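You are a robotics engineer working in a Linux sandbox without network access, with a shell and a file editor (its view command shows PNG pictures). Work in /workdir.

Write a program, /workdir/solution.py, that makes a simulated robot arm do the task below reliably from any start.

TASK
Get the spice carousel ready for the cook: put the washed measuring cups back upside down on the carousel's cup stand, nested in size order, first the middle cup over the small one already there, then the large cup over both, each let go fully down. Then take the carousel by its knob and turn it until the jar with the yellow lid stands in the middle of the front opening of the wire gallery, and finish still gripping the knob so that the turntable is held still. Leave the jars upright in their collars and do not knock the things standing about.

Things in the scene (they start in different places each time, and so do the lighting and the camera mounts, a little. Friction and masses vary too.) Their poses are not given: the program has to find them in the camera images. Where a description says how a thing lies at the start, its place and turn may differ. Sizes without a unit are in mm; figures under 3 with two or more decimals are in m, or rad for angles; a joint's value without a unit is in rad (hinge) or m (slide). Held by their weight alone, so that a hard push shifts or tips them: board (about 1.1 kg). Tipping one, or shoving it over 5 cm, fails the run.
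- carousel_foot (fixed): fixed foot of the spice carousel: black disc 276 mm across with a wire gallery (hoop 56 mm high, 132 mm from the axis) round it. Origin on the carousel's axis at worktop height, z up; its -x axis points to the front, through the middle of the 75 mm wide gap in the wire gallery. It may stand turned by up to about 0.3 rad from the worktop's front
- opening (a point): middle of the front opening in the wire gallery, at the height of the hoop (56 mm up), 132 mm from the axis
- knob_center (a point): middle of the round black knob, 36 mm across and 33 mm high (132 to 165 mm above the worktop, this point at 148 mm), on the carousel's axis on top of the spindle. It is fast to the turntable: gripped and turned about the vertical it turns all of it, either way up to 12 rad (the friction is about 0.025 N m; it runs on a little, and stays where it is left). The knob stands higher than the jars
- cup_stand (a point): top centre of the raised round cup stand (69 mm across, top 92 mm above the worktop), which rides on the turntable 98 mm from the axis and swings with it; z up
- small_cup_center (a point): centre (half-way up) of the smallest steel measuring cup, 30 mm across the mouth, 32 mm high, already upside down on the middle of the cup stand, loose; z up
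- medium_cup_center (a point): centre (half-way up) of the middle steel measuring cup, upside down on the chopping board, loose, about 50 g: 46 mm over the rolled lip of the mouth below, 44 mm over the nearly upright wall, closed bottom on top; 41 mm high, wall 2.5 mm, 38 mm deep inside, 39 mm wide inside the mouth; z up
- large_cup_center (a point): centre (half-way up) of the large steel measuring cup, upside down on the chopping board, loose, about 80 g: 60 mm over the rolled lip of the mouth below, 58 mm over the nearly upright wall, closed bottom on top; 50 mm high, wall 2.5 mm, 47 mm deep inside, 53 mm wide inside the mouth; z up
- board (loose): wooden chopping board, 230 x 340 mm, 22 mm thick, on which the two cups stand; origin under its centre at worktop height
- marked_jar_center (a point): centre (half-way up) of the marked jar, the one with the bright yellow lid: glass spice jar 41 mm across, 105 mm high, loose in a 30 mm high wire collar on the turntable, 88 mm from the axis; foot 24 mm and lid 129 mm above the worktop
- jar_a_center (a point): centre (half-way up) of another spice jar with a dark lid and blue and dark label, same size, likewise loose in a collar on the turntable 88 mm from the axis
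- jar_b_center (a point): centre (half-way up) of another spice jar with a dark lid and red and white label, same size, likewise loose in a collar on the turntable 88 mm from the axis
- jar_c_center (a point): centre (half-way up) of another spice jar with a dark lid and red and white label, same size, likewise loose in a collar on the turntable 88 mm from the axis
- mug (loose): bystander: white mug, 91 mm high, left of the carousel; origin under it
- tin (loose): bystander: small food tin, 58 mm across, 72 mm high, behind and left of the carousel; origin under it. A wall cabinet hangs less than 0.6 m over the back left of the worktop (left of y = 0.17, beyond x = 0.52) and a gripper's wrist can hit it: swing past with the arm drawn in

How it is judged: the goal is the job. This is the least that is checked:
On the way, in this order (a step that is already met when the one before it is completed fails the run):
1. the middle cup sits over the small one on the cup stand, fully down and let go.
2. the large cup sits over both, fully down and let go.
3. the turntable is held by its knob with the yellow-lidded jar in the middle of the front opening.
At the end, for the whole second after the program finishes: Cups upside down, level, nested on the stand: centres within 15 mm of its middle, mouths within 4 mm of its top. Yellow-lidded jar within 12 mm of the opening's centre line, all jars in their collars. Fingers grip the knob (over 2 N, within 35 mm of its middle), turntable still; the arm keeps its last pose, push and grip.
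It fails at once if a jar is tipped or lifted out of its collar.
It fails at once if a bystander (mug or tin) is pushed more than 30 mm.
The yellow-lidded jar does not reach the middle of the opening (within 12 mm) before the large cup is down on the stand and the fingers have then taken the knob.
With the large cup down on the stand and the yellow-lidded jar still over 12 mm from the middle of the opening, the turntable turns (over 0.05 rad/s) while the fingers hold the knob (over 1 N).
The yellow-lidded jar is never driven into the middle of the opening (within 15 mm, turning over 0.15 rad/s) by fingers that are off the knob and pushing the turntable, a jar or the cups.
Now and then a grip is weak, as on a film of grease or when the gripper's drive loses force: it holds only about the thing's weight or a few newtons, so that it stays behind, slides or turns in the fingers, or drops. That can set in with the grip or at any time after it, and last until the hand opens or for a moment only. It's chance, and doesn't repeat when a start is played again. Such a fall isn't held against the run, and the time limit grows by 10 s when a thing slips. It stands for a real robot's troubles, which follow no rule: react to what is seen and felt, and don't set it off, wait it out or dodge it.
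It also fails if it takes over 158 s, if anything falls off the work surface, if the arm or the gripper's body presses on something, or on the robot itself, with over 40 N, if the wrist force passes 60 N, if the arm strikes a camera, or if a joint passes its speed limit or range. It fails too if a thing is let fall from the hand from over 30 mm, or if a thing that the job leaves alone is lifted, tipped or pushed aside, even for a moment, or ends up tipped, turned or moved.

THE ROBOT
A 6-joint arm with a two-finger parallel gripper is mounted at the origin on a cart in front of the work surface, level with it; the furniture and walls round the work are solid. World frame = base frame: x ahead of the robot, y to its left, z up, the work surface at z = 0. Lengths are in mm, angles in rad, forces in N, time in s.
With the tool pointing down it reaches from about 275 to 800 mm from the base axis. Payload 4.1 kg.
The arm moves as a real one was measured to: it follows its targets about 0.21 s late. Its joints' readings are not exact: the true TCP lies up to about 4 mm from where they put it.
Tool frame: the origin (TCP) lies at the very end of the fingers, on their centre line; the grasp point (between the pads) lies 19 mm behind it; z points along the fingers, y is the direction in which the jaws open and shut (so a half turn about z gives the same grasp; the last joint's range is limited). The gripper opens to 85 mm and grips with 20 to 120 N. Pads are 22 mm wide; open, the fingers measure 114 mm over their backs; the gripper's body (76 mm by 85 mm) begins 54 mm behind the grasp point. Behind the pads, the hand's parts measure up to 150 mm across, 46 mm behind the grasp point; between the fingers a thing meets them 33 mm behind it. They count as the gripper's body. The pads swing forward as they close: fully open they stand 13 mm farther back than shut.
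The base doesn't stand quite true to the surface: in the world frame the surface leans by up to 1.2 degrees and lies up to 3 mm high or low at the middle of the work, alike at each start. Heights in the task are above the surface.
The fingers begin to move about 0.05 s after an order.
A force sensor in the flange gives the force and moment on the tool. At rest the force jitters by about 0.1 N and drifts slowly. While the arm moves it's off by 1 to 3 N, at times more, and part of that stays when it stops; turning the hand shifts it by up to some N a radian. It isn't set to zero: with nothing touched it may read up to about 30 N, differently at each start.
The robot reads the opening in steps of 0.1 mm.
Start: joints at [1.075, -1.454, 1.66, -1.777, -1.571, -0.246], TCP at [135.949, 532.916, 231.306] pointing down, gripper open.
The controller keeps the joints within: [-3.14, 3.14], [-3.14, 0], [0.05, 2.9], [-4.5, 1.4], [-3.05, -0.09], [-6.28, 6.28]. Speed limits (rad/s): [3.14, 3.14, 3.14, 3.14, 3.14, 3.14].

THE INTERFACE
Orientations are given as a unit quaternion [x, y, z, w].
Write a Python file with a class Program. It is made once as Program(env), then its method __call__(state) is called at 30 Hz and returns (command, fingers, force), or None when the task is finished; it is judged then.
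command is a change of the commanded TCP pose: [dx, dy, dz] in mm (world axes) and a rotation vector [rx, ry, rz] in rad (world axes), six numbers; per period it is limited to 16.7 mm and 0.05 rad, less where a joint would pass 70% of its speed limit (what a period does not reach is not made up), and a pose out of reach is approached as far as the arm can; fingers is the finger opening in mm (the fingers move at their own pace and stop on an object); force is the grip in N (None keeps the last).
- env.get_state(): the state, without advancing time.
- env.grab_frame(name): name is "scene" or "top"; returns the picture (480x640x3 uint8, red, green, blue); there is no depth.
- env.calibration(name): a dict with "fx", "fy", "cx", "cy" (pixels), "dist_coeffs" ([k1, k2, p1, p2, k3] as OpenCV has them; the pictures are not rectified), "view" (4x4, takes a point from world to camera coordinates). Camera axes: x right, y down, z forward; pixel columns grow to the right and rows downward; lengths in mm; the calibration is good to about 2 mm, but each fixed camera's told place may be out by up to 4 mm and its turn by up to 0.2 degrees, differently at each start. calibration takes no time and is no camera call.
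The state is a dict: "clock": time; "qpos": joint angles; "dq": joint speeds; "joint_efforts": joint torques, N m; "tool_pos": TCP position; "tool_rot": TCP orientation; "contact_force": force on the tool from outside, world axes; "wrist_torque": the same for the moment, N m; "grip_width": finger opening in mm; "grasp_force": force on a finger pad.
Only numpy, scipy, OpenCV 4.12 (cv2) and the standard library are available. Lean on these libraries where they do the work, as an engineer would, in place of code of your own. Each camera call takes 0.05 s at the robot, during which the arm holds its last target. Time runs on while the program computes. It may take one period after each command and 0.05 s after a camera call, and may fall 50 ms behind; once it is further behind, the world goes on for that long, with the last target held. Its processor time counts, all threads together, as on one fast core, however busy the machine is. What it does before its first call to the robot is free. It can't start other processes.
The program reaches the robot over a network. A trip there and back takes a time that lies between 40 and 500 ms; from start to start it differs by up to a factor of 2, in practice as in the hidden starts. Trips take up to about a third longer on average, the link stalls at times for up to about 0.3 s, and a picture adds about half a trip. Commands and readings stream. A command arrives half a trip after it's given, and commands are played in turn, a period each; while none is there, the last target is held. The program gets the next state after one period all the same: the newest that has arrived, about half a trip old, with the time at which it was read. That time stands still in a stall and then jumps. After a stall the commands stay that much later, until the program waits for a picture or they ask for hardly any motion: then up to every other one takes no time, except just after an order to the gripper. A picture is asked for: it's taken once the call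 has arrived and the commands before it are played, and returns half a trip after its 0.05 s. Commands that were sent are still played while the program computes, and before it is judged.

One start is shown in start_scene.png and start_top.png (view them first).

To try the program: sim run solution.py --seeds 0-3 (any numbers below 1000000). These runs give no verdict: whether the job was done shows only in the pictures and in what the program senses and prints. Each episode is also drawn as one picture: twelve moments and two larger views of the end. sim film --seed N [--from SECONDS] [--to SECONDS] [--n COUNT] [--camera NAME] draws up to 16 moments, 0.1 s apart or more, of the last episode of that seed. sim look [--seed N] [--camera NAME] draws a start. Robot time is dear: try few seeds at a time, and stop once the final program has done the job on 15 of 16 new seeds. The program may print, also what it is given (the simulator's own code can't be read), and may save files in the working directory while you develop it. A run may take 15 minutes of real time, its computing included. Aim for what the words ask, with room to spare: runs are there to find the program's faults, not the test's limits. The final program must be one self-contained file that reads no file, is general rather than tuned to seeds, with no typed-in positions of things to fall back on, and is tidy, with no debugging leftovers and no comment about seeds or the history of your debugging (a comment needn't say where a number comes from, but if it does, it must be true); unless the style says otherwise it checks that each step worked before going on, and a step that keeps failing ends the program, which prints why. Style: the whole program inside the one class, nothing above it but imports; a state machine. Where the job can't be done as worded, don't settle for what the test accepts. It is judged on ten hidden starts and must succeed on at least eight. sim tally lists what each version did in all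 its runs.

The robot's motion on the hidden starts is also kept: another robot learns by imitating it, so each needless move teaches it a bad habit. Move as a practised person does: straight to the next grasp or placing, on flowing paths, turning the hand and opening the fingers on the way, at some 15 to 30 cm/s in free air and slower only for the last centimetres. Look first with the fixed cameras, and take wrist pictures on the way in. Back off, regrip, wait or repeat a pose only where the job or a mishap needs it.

View /workdir/start_scene.png

View /workdir/start_top.png

```bash
cd /workdir; ls -la; sim --help; sim run --help; sim look --help; sim film --help; nproc; python3 -c "import cv2, scipy, numpy; print(cv2.__version__, scipy.__version__, numpy.__version__)"
```

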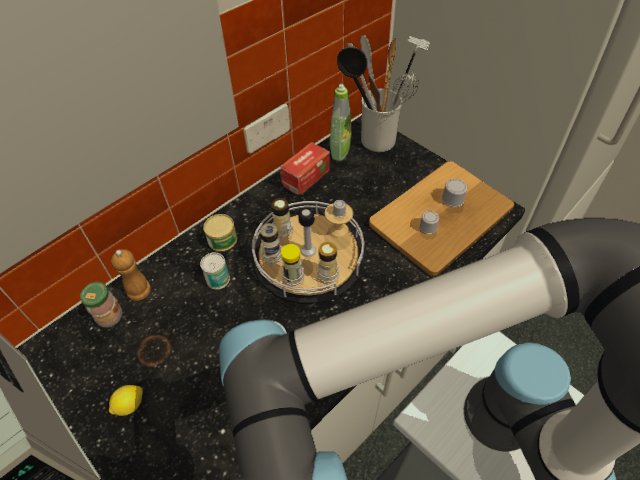

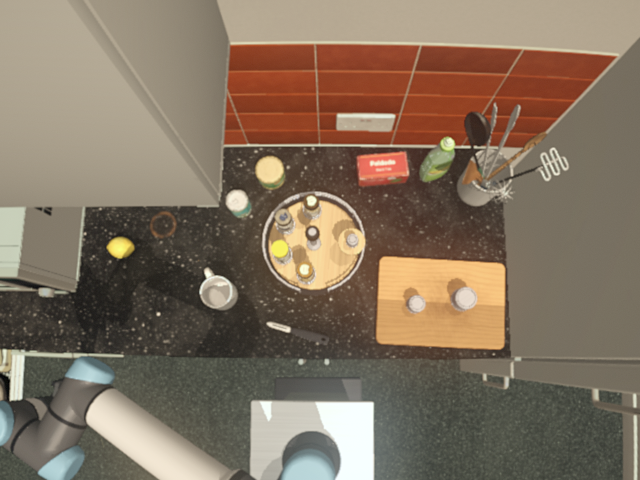

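```text
total 804
drwxr-xr-x  3 agent agent   4096 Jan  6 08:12 .
drwxr-xr-x 23 root  root    4096 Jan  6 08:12 ..
drwxr-xr-x  2 agent agent   4096 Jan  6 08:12 pics
-rw-r--r--  1 agent agent 399604 Jan  1  1970 start_scene.png
-rw-r--r--  1 agent agent 407093 Jan  1  1970 start_top.png
usage: sim [-h] {run,look,film,tally} ...

positional arguments:
  {run,look,film,tally}

options:
  -h, --help            show this help message and exit
usage: sim run [-h] [--seeds SEEDS] [--film] program

positional arguments:
  program

options:
  -h, --help     show this help message and exit
  --seeds SEEDS
  --film
usage: sim look [-h] [--seed SEED] [--camera CAMERA]

options:
  -h, --help       show this help message and exit
  --seed SEED
  --camera CAMERA
usage: sim film [-h] [--seed SEED] [--from START] [--to STOP] [--n N]
                [--camera CAMERA]

options:
  -h, --help       show this help message and exit
  --seed SEED
  --from START
  --to STOP
  --n N
  --camera CAMERA
4
4.12.0 1.16.1 2.3.5
```

```bash
cd /workdir; mkdir -p dev data; cat > dev/grab.py <<'E'
import numpy as np, pickle, time, os
class Program:
    def __init__(s, env):
        s.env=env; s.n=0
    def __call__(s, st):
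        e=s.env
        d={'state':st}
        for c in ('top','scene'):
            d[c+'_cal']=e.calibration(c); d[c]=[]
            for i in range(2):
                d[c].append(e.grab_frame(c)); print(c,e.get_state()['clock'])
        print(st); print(d['top_cal'],d['scene_cal'])
        key='%.3f'%d['top_cal']['view'][0][3]
        print('KEY',key)
        pickle.dump(d,open('/workdir/data/g_%s.pkl'%key,'wb'))
        return None
E
sim run dev/grab.py --seeds 0-1; ls data pics; sim look --seed 2
```

```text
seed 0: ran (3.43 s)
  peaks (forces smoothed over 0.04 s; joint_speed as a share of its limit): {'wrist_N': 0.02, 'joint_speed': 0.0}
  printed:
    top 0.375
    top 0.9083
    scene 1.4333
    scene 1.9667
    {'clock': 0.0, 'qpos': array([ 1.0749  , -1.4535  ,  1.660008, -1.777296, -1.5708  , -0.246108]), 'dq': array([ 0.00127922, -0.00027025, -0.00178403, -0.00100569, -0.00086543,
           -0.00057555]), 'joint_efforts': array([-1.26764602e-03, -2.86181527e+01, -2.25452047e+01, -2.48825741e+00,
           -1.25616717e-02,  4.91160941e-03]), 'tool_pos': array([135.94732009, 532.91233009, 231.30185795]), 'tool_rot': array([ 7.89683120e-01,  6.13514930e-01, -3.07152178e-06,  3.35749031e-06]), 'contact_force': array([ 3.12230699,  5.72046605, -9.56388011]), 'wrist_torque': array([ 0.14942922, -0.18966026, -0.06311996]), 'grasp_force': 0.0, 'grip_width': 85.34400000000001}
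    {'fx': 529.2190030106303, 'fy': 529.2190030106303, 'cx': 323.50412780992605, 'cy': 249.68159279460087, 'dist_coeffs': array([-0.15048171,  0.        ,  0.        ,  0.        ,  0.        ]), 'view': array([[ 3.99899570e-03, -9.99825749e-01, -1.82340279e-02,
            -1.44945246e+01],
           [-9.82718274e-01, -5.54742290e-04, -1.85106688e-01,
             5.61386366e+02],
           [ 1.85064318e-01,  1.86591533e-02, -9.82549253e-01,
             1.31837473e+03],
           [ 0.00000000e+00,  0.00000000e+00,  0.00000000e+00,
             1.00000000e+00]])} {'fx': 497.74384794243934, 'fy': 497.74384794243934, 'cx': 320.82226848531695, 'cy': 226.65233597892677, 'dist_coeffs': array([-0.1185387,  0.       ,  0.       ,  0.       ,  0.       ]), 'view': array([[-7.38666365e-01, -6.73375483e-01, -3.06179724e-02,
             3.57478977e+02],
           [-5.12910172e-01,  5.90953891e-01, -6.22652917e-01,
             3.57123231e+02],
           [ 4.37373019e-01, -4.44228497e-01, -7.81898897e-01,
             9.69347576e+02],
           [ 0.00000000e+00,  0.00000000e+00,  0.00000000e+00,
             1.00000000e+00]])}
    KEY -14.495
seed 1: ran (4.37 s)
  peaks (forces smoothed over 0.04 s; joint_speed as a share of its limit): {'wrist_N': 0.02, 'joint_speed': 0.0}
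  printed:
    top 0.5333
    top 1.3
    scene 2.0583
    scene 2.825
    {'clock': 0.0, 'qpos': array([ 1.0749  , -1.4535  ,  1.659996, -1.777308, -1.5708  , -0.246096]), 'dq': array([ 6.62052509e-05,  5.84840987e-04, -1.52531370e-03, -3.48647090e-04,
            2.51001896e-03,  9.54994618e-04]), 'joint_efforts': array([ 1.40328701e-03, -2.86343038e+01, -2.25391087e+01, -2.48642828e+00,
            1.04880858e-03,  1.14546649e-02]), 'tool_pos': array([135.95090115, 532.9189496 , 231.30886203]), 'tool_rot': array([ 7.89686801e-01,  6.13510192e-01,  7.91278554e-06, -1.47420269e-06]), 'contact_force': array([ 0.77434715, -5.65355688, -2.4715739 ]), 'wrist_torque': array([-0.05033259,  0.02680282, -0.05398795]), 'grasp_force': 0.0, 'grip_width': 85.34400000000001}
    {'fx': 529.2190030106303, 'fy': 529.2190030106303, 'cx': 323.50412780992605, 'cy': 249.68159279460087, 'dist_coeffs': array([-0.15048171,  0.        ,  0.        ,  0.        ,  0.        ]), 'view': array([[-1.91504533e-02, -9.99691683e-01, -1.58050329e-02,
            -2.21490968e+01],
           [-9.86814343e-01,  2.14401532e-02, -1.60429961e-01,
             5.30935241e+02],
           [ 1.60719361e-01,  1.25243266e-02, -9.86920680e-01,
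             1.32843264e+03],
           [ 0.00000000e+00,  0.00000000e+00,  0.00000000e+00,
             1.00000000e+00]])} {'fx': 497.74384794243934, 'fy': 497.74384794243934, 'cx': 320.82226848531695, 'cy': 226.65233597892677, 'dist_coeffs': array([-0.1185387,  0.       ,  0.       ,  0.       ,  0.       ]), 'view': array([[-7.00739232e-01, -7.13191367e-01, -1.79611304e-02,
             3.85819369e+02],
           [-5.48520519e-01,  5.54699875e-01, -6.25646296e-01,
             3.79274791e+02],
           [ 4.56168574e-01, -4.28562857e-01, -7.79900064e-01,
             9.64172456e+02],
           [ 0.00000000e+00,  0.00000000e+00,  0.00000000e+00,
             1.00000000e+00]])}
    KEY -22.149
2 run
data:
g_-14.495.pkl
g_-22.149.pkl

pics:
picture: /workdir/pics/look_1.png
```

```bash
cd /workdir; sed -i 's/print(c,e.get_state()\[.clock.\])/pass/; s/print(st); print(d.*$/pass/' dev/grab.py; sim run dev/grab.py --seeds 2-13 | grep -E "seed|KEY" | paste - - ; cat > dev/common.py <<'E'
import pickle,glob,os,numpy as np,cv2
def load():
    fs=sorted(glob.glob('/workdir/data/g_*.pkl'),key=os.path.getmtime)
    return [(f,pickle.load(open(f,'rb'))) for f in fs]
def proj(cal,P):
    V=cal['view'];K=np.array([[cal['fx'],0,cal['cx']],[0,cal['fy'],cal['cy']],[0,0,1]])
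    return cv2.projectPoints(np.asarray(P,float).reshape(-1,3),cv2.Rodrigues(V[:3,:3])[0],V[:3,3],K,cal['dist_coeffs'])[0].reshape(-1,2)
E
cat > dev/m.py <<'E'
from common import *
D=load()
for f,d in D: print(f,[np.round(np.linalg.inv(d[c+'_cal']['view'])[:3,3]) for c in('top','scene')], np.std(d['top'][0].astype(float)-d['top'][1]))
for c,(x0,y0,w,h) in (('top',(190,130,340,240)),('scene',(190,120,340,240))):
    t=[cv2.resize(d[c][0][y0:y0+h,x0:x0+w,::-1],None,fx=1.5,fy=1.5,interpolation=cv2.INTER_CUBIC) for f,d in D[:12]]
    cv2.imwrite('/workdir/pics/m_%s.png'%c,np.vstack([np.hstack(t[i*3:i*3+3]) for i in range(4)]))
E
cd dev; python3 m.py
```

View /workdir/pics/m_top.png

View /workdir/pics/m_scene.png

```text
seed 2: ran (4.57 s, 0.05 s of it while the program computed)	    KEY -8.552
seed 3: ran (4.6 s, 0.08 s of it while the program computed)	    KEY -15.950
seed 4: ran (3.73 s, 0.11 s of it while the program computed)	    KEY -17.741
seed 5: ran (4.8 s, 0.28 s of it while the program computed)	    KEY -17.682
seed 6: ran (3.96 s)	    KEY -45.469
seed 7: ran (4.24 s)	    KEY -40.652
seed 8: ran (3.52 s)	    KEY -19.564
seed 9: ran (4.47 s, 0.11 s of it while the program computed)	    KEY -14.400
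seed 10: ran (3.59 s)	    KEY -31.302
seed 11: ran (4.52 s)	    KEY -31.573
seed 12: ran (3.97 s)	    KEY -46.040
seed 13: ran (3.68 s)	    KEY -7.379
/workdir/data/g_-14.495.pkl [array([ 308.,  -39., 1399.]), array([ 23., 460., 991.])] 1.2504230438848116
/workdir/data/g_-22.149.pkl [array([ 310.,  -50., 1396.]), array([ 39., 478., 996.])] 1.3731933391189297
/workdir/data/g_-8.552.pkl [array([ 295.,  -57., 1422.]), array([  19.,  458., 1002.])] 1.3027756236857682
/workdir/data/g_-15.950.pkl [array([ 310.,  -58., 1418.]), array([  28.,  469., 1006.])] 1.3336627771804328
/workdir/data/g_-17.741.pkl [array([ 312.,  -52., 1393.]), array([  35.,  481., 1016.])] 1.4222334464593878
/workdir/data/g_-17.682.pkl [array([ 286.,  -52., 1423.]), array([ 29., 487., 994.])] 1.4801184830367575
/workdir/data/g_-45.469.pkl [array([ 294.,  -71., 1422.]), array([  41.,  486., 1017.])] 1.3701822392121046
/workdir/data/g_-40.652.pkl [array([ 312.,  -40., 1392.]), array([ 10., 465., 990.])] 1.4539005172666781
/workdir/data/g_-19.564.pkl [array([ 285.,  -44., 1413.]), array([   7.,  478., 1013.])] 1.4509893191042873
/workdir/data/g_-14.400.pkl [array([ 282.,  -57., 1419.]), array([ 21., 491., 993.])] 1.469941589740092
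/workdir/data/g_-31.302.pkl [array([ 298.,  -54., 1426.]), array([ 10., 480., 991.])] 1.2211387819119492
/workdir/data/g_-31.573.pkl [array([ 288.,  -52., 1393.]), array([  11.,  483., 1014.])] 1.3717752704287949
/workdir/data/g_-46.040.pkl [array([ 291.,  -60., 1425.]), array([  40.,  473., 1009.])] 1.4146161841284604
/workdir/data/g_-7.379.pkl [array([ 309.,  -66., 1400.]), array([ 29., 477., 995.])] 1.2370876447755401
```

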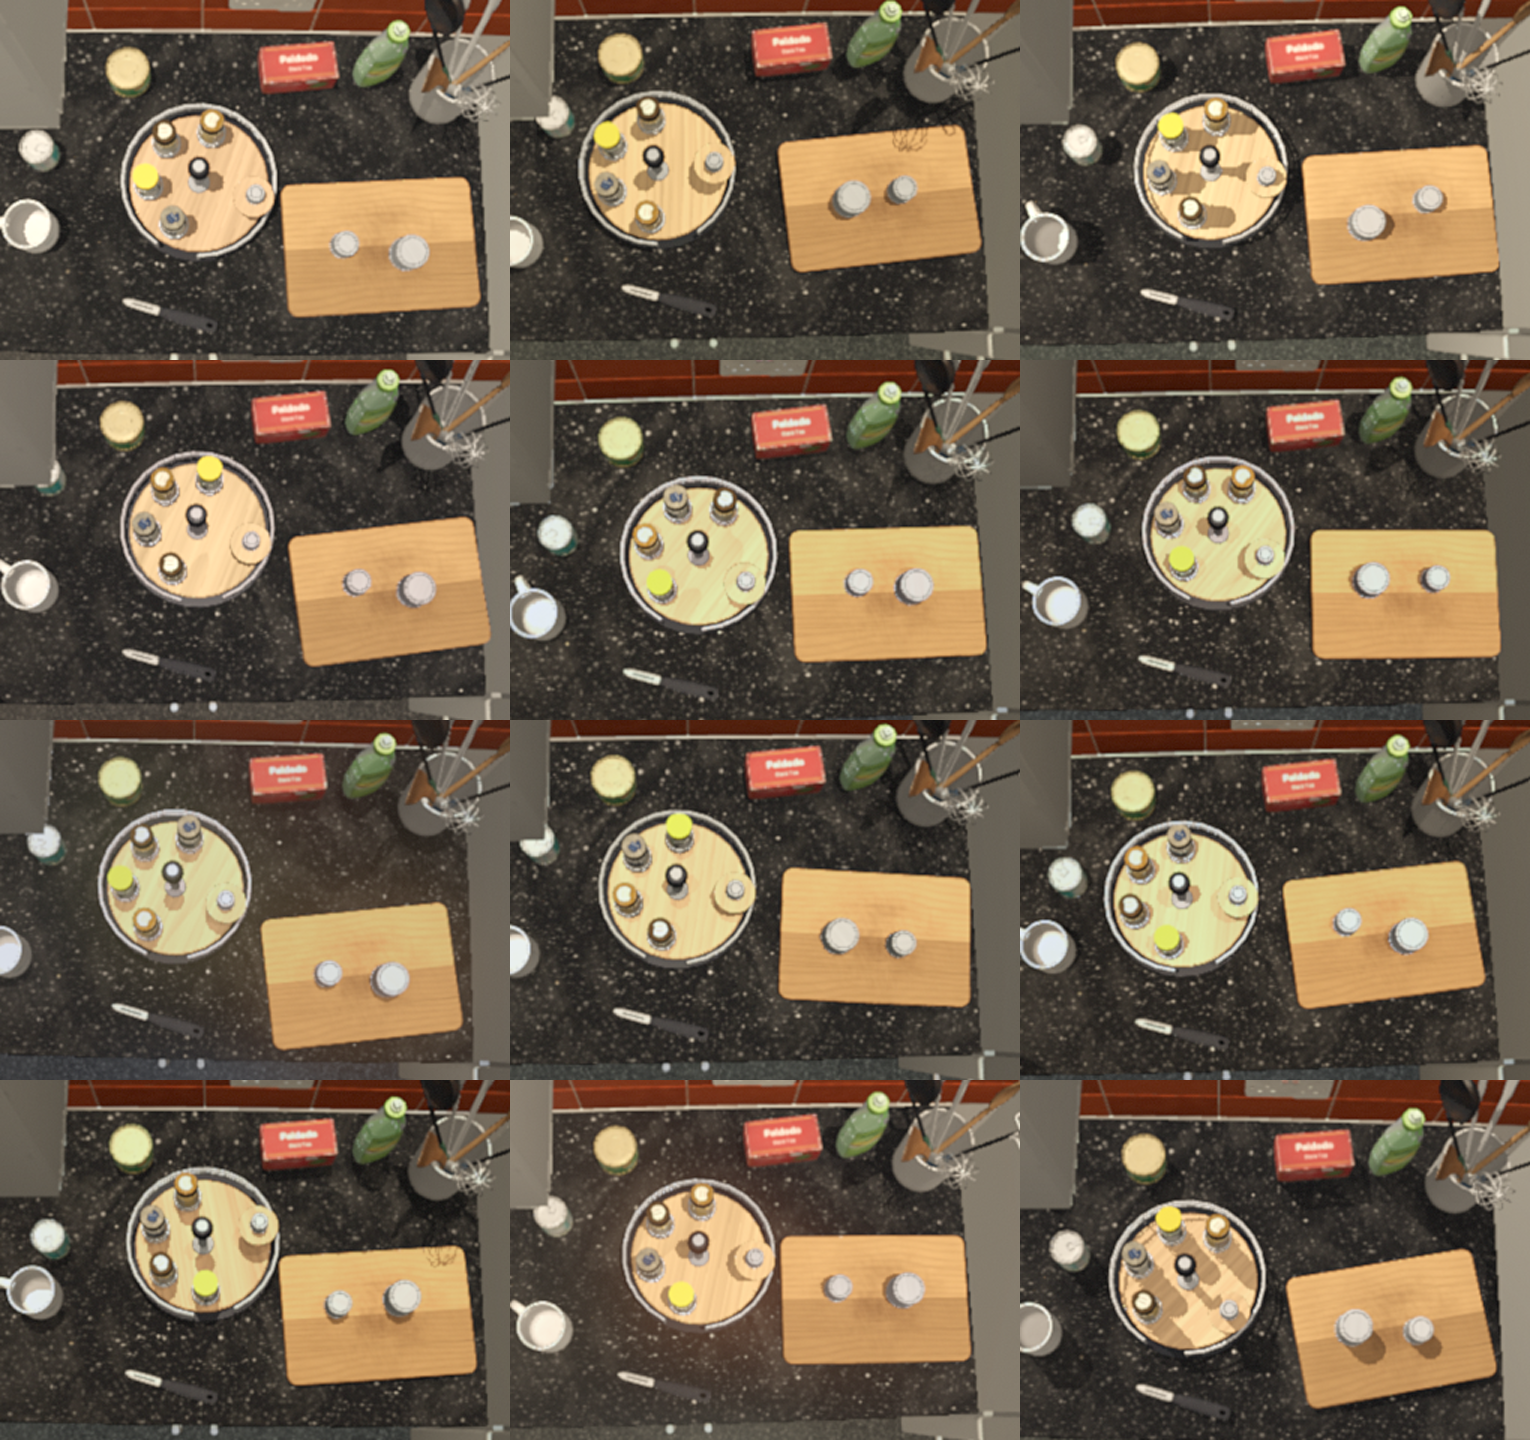

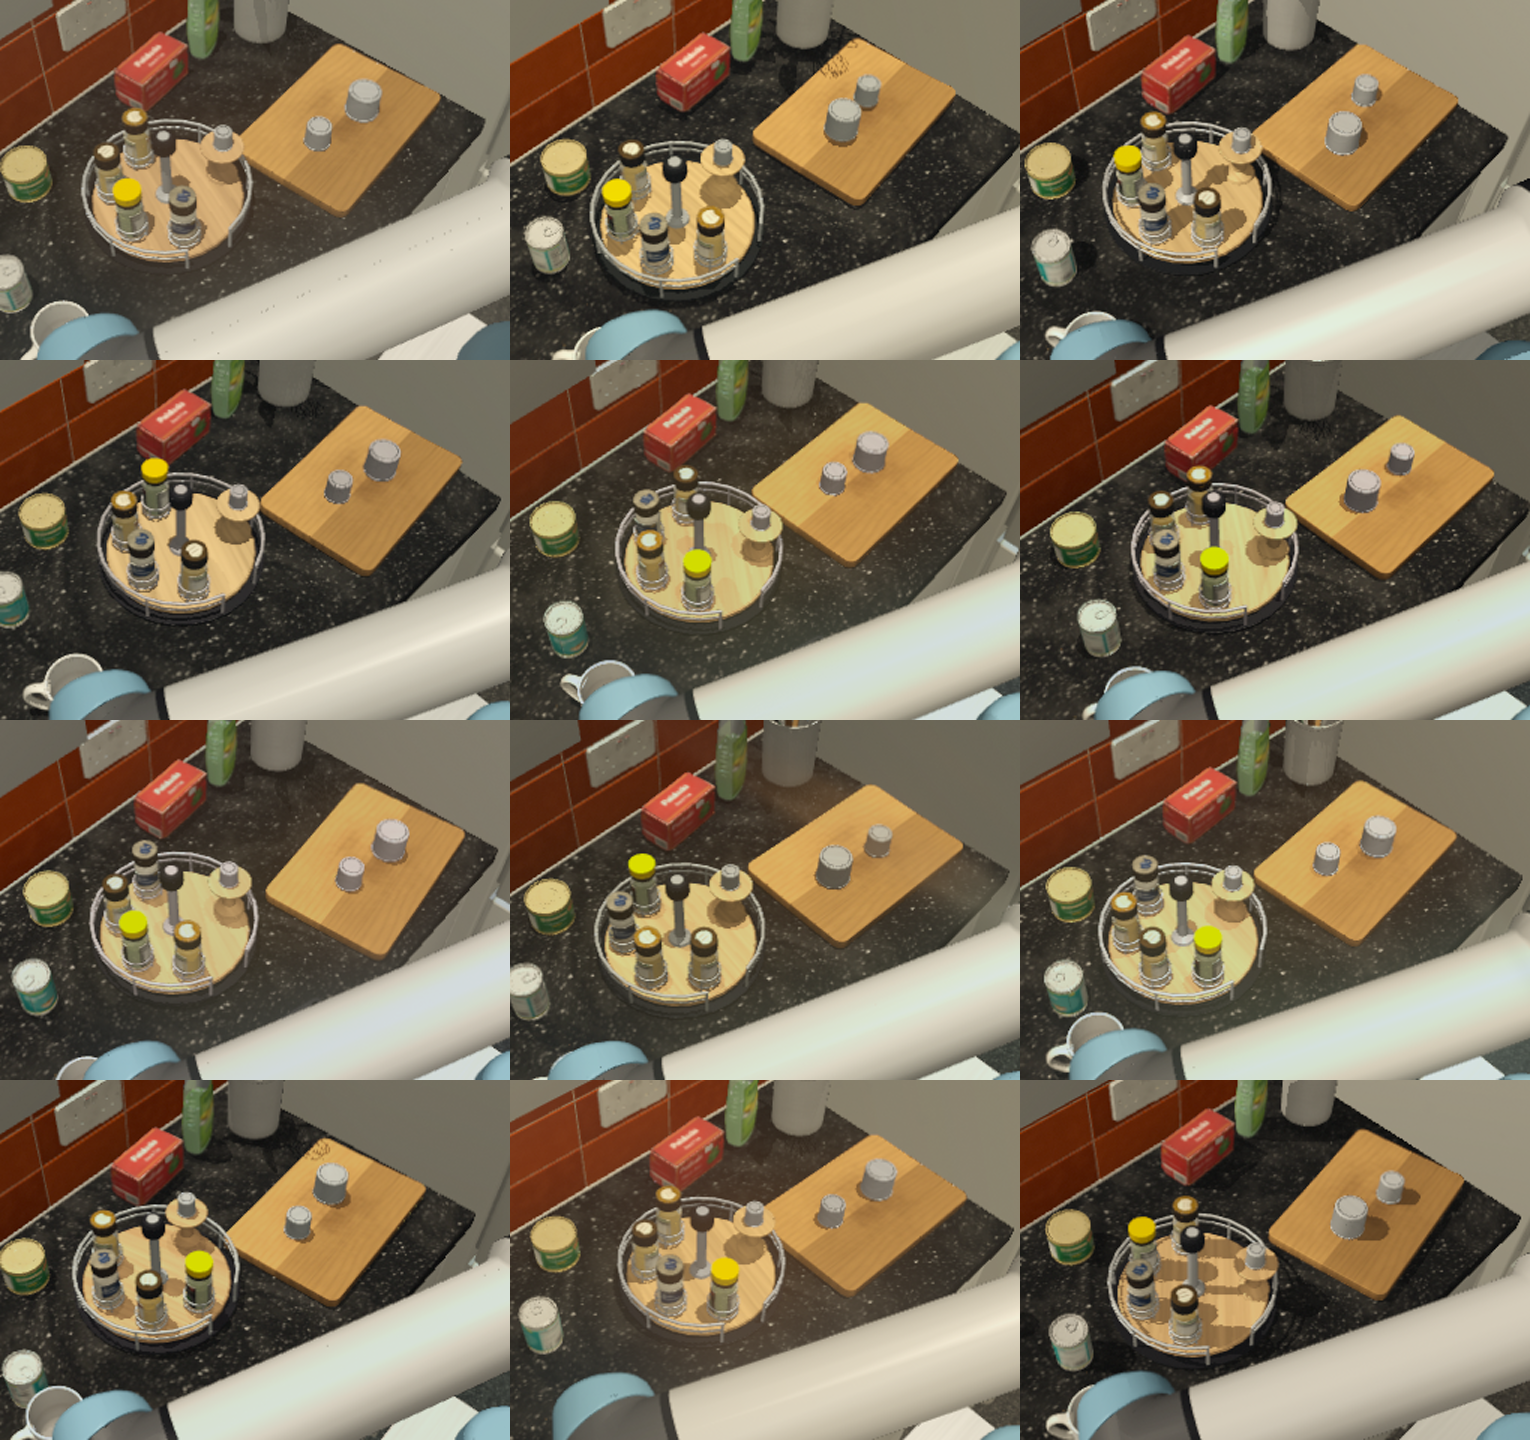

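```bash
cd /workdir/dev; cat > z.py <<'E'
from common import *
D=load()
for i in (0,11):
  d=D[i][1]
  t=[cv2.resize(d[c][0][y0:y0+h,x0:x0+w,::-1],None,fx=6,fy=6,interpolation=cv2.INTER_CUBIC) for c,(x0,y0,w,h) in (('top',(240,185,250,140)),('scene',(235,165,250,140)))]
  cv2.imwrite('/workdir/pics/z%d.png'%i,np.vstack(t))
E
python3 z.py
```

View /workdir/pics/z0.png

View /workdir/pics/z11.png

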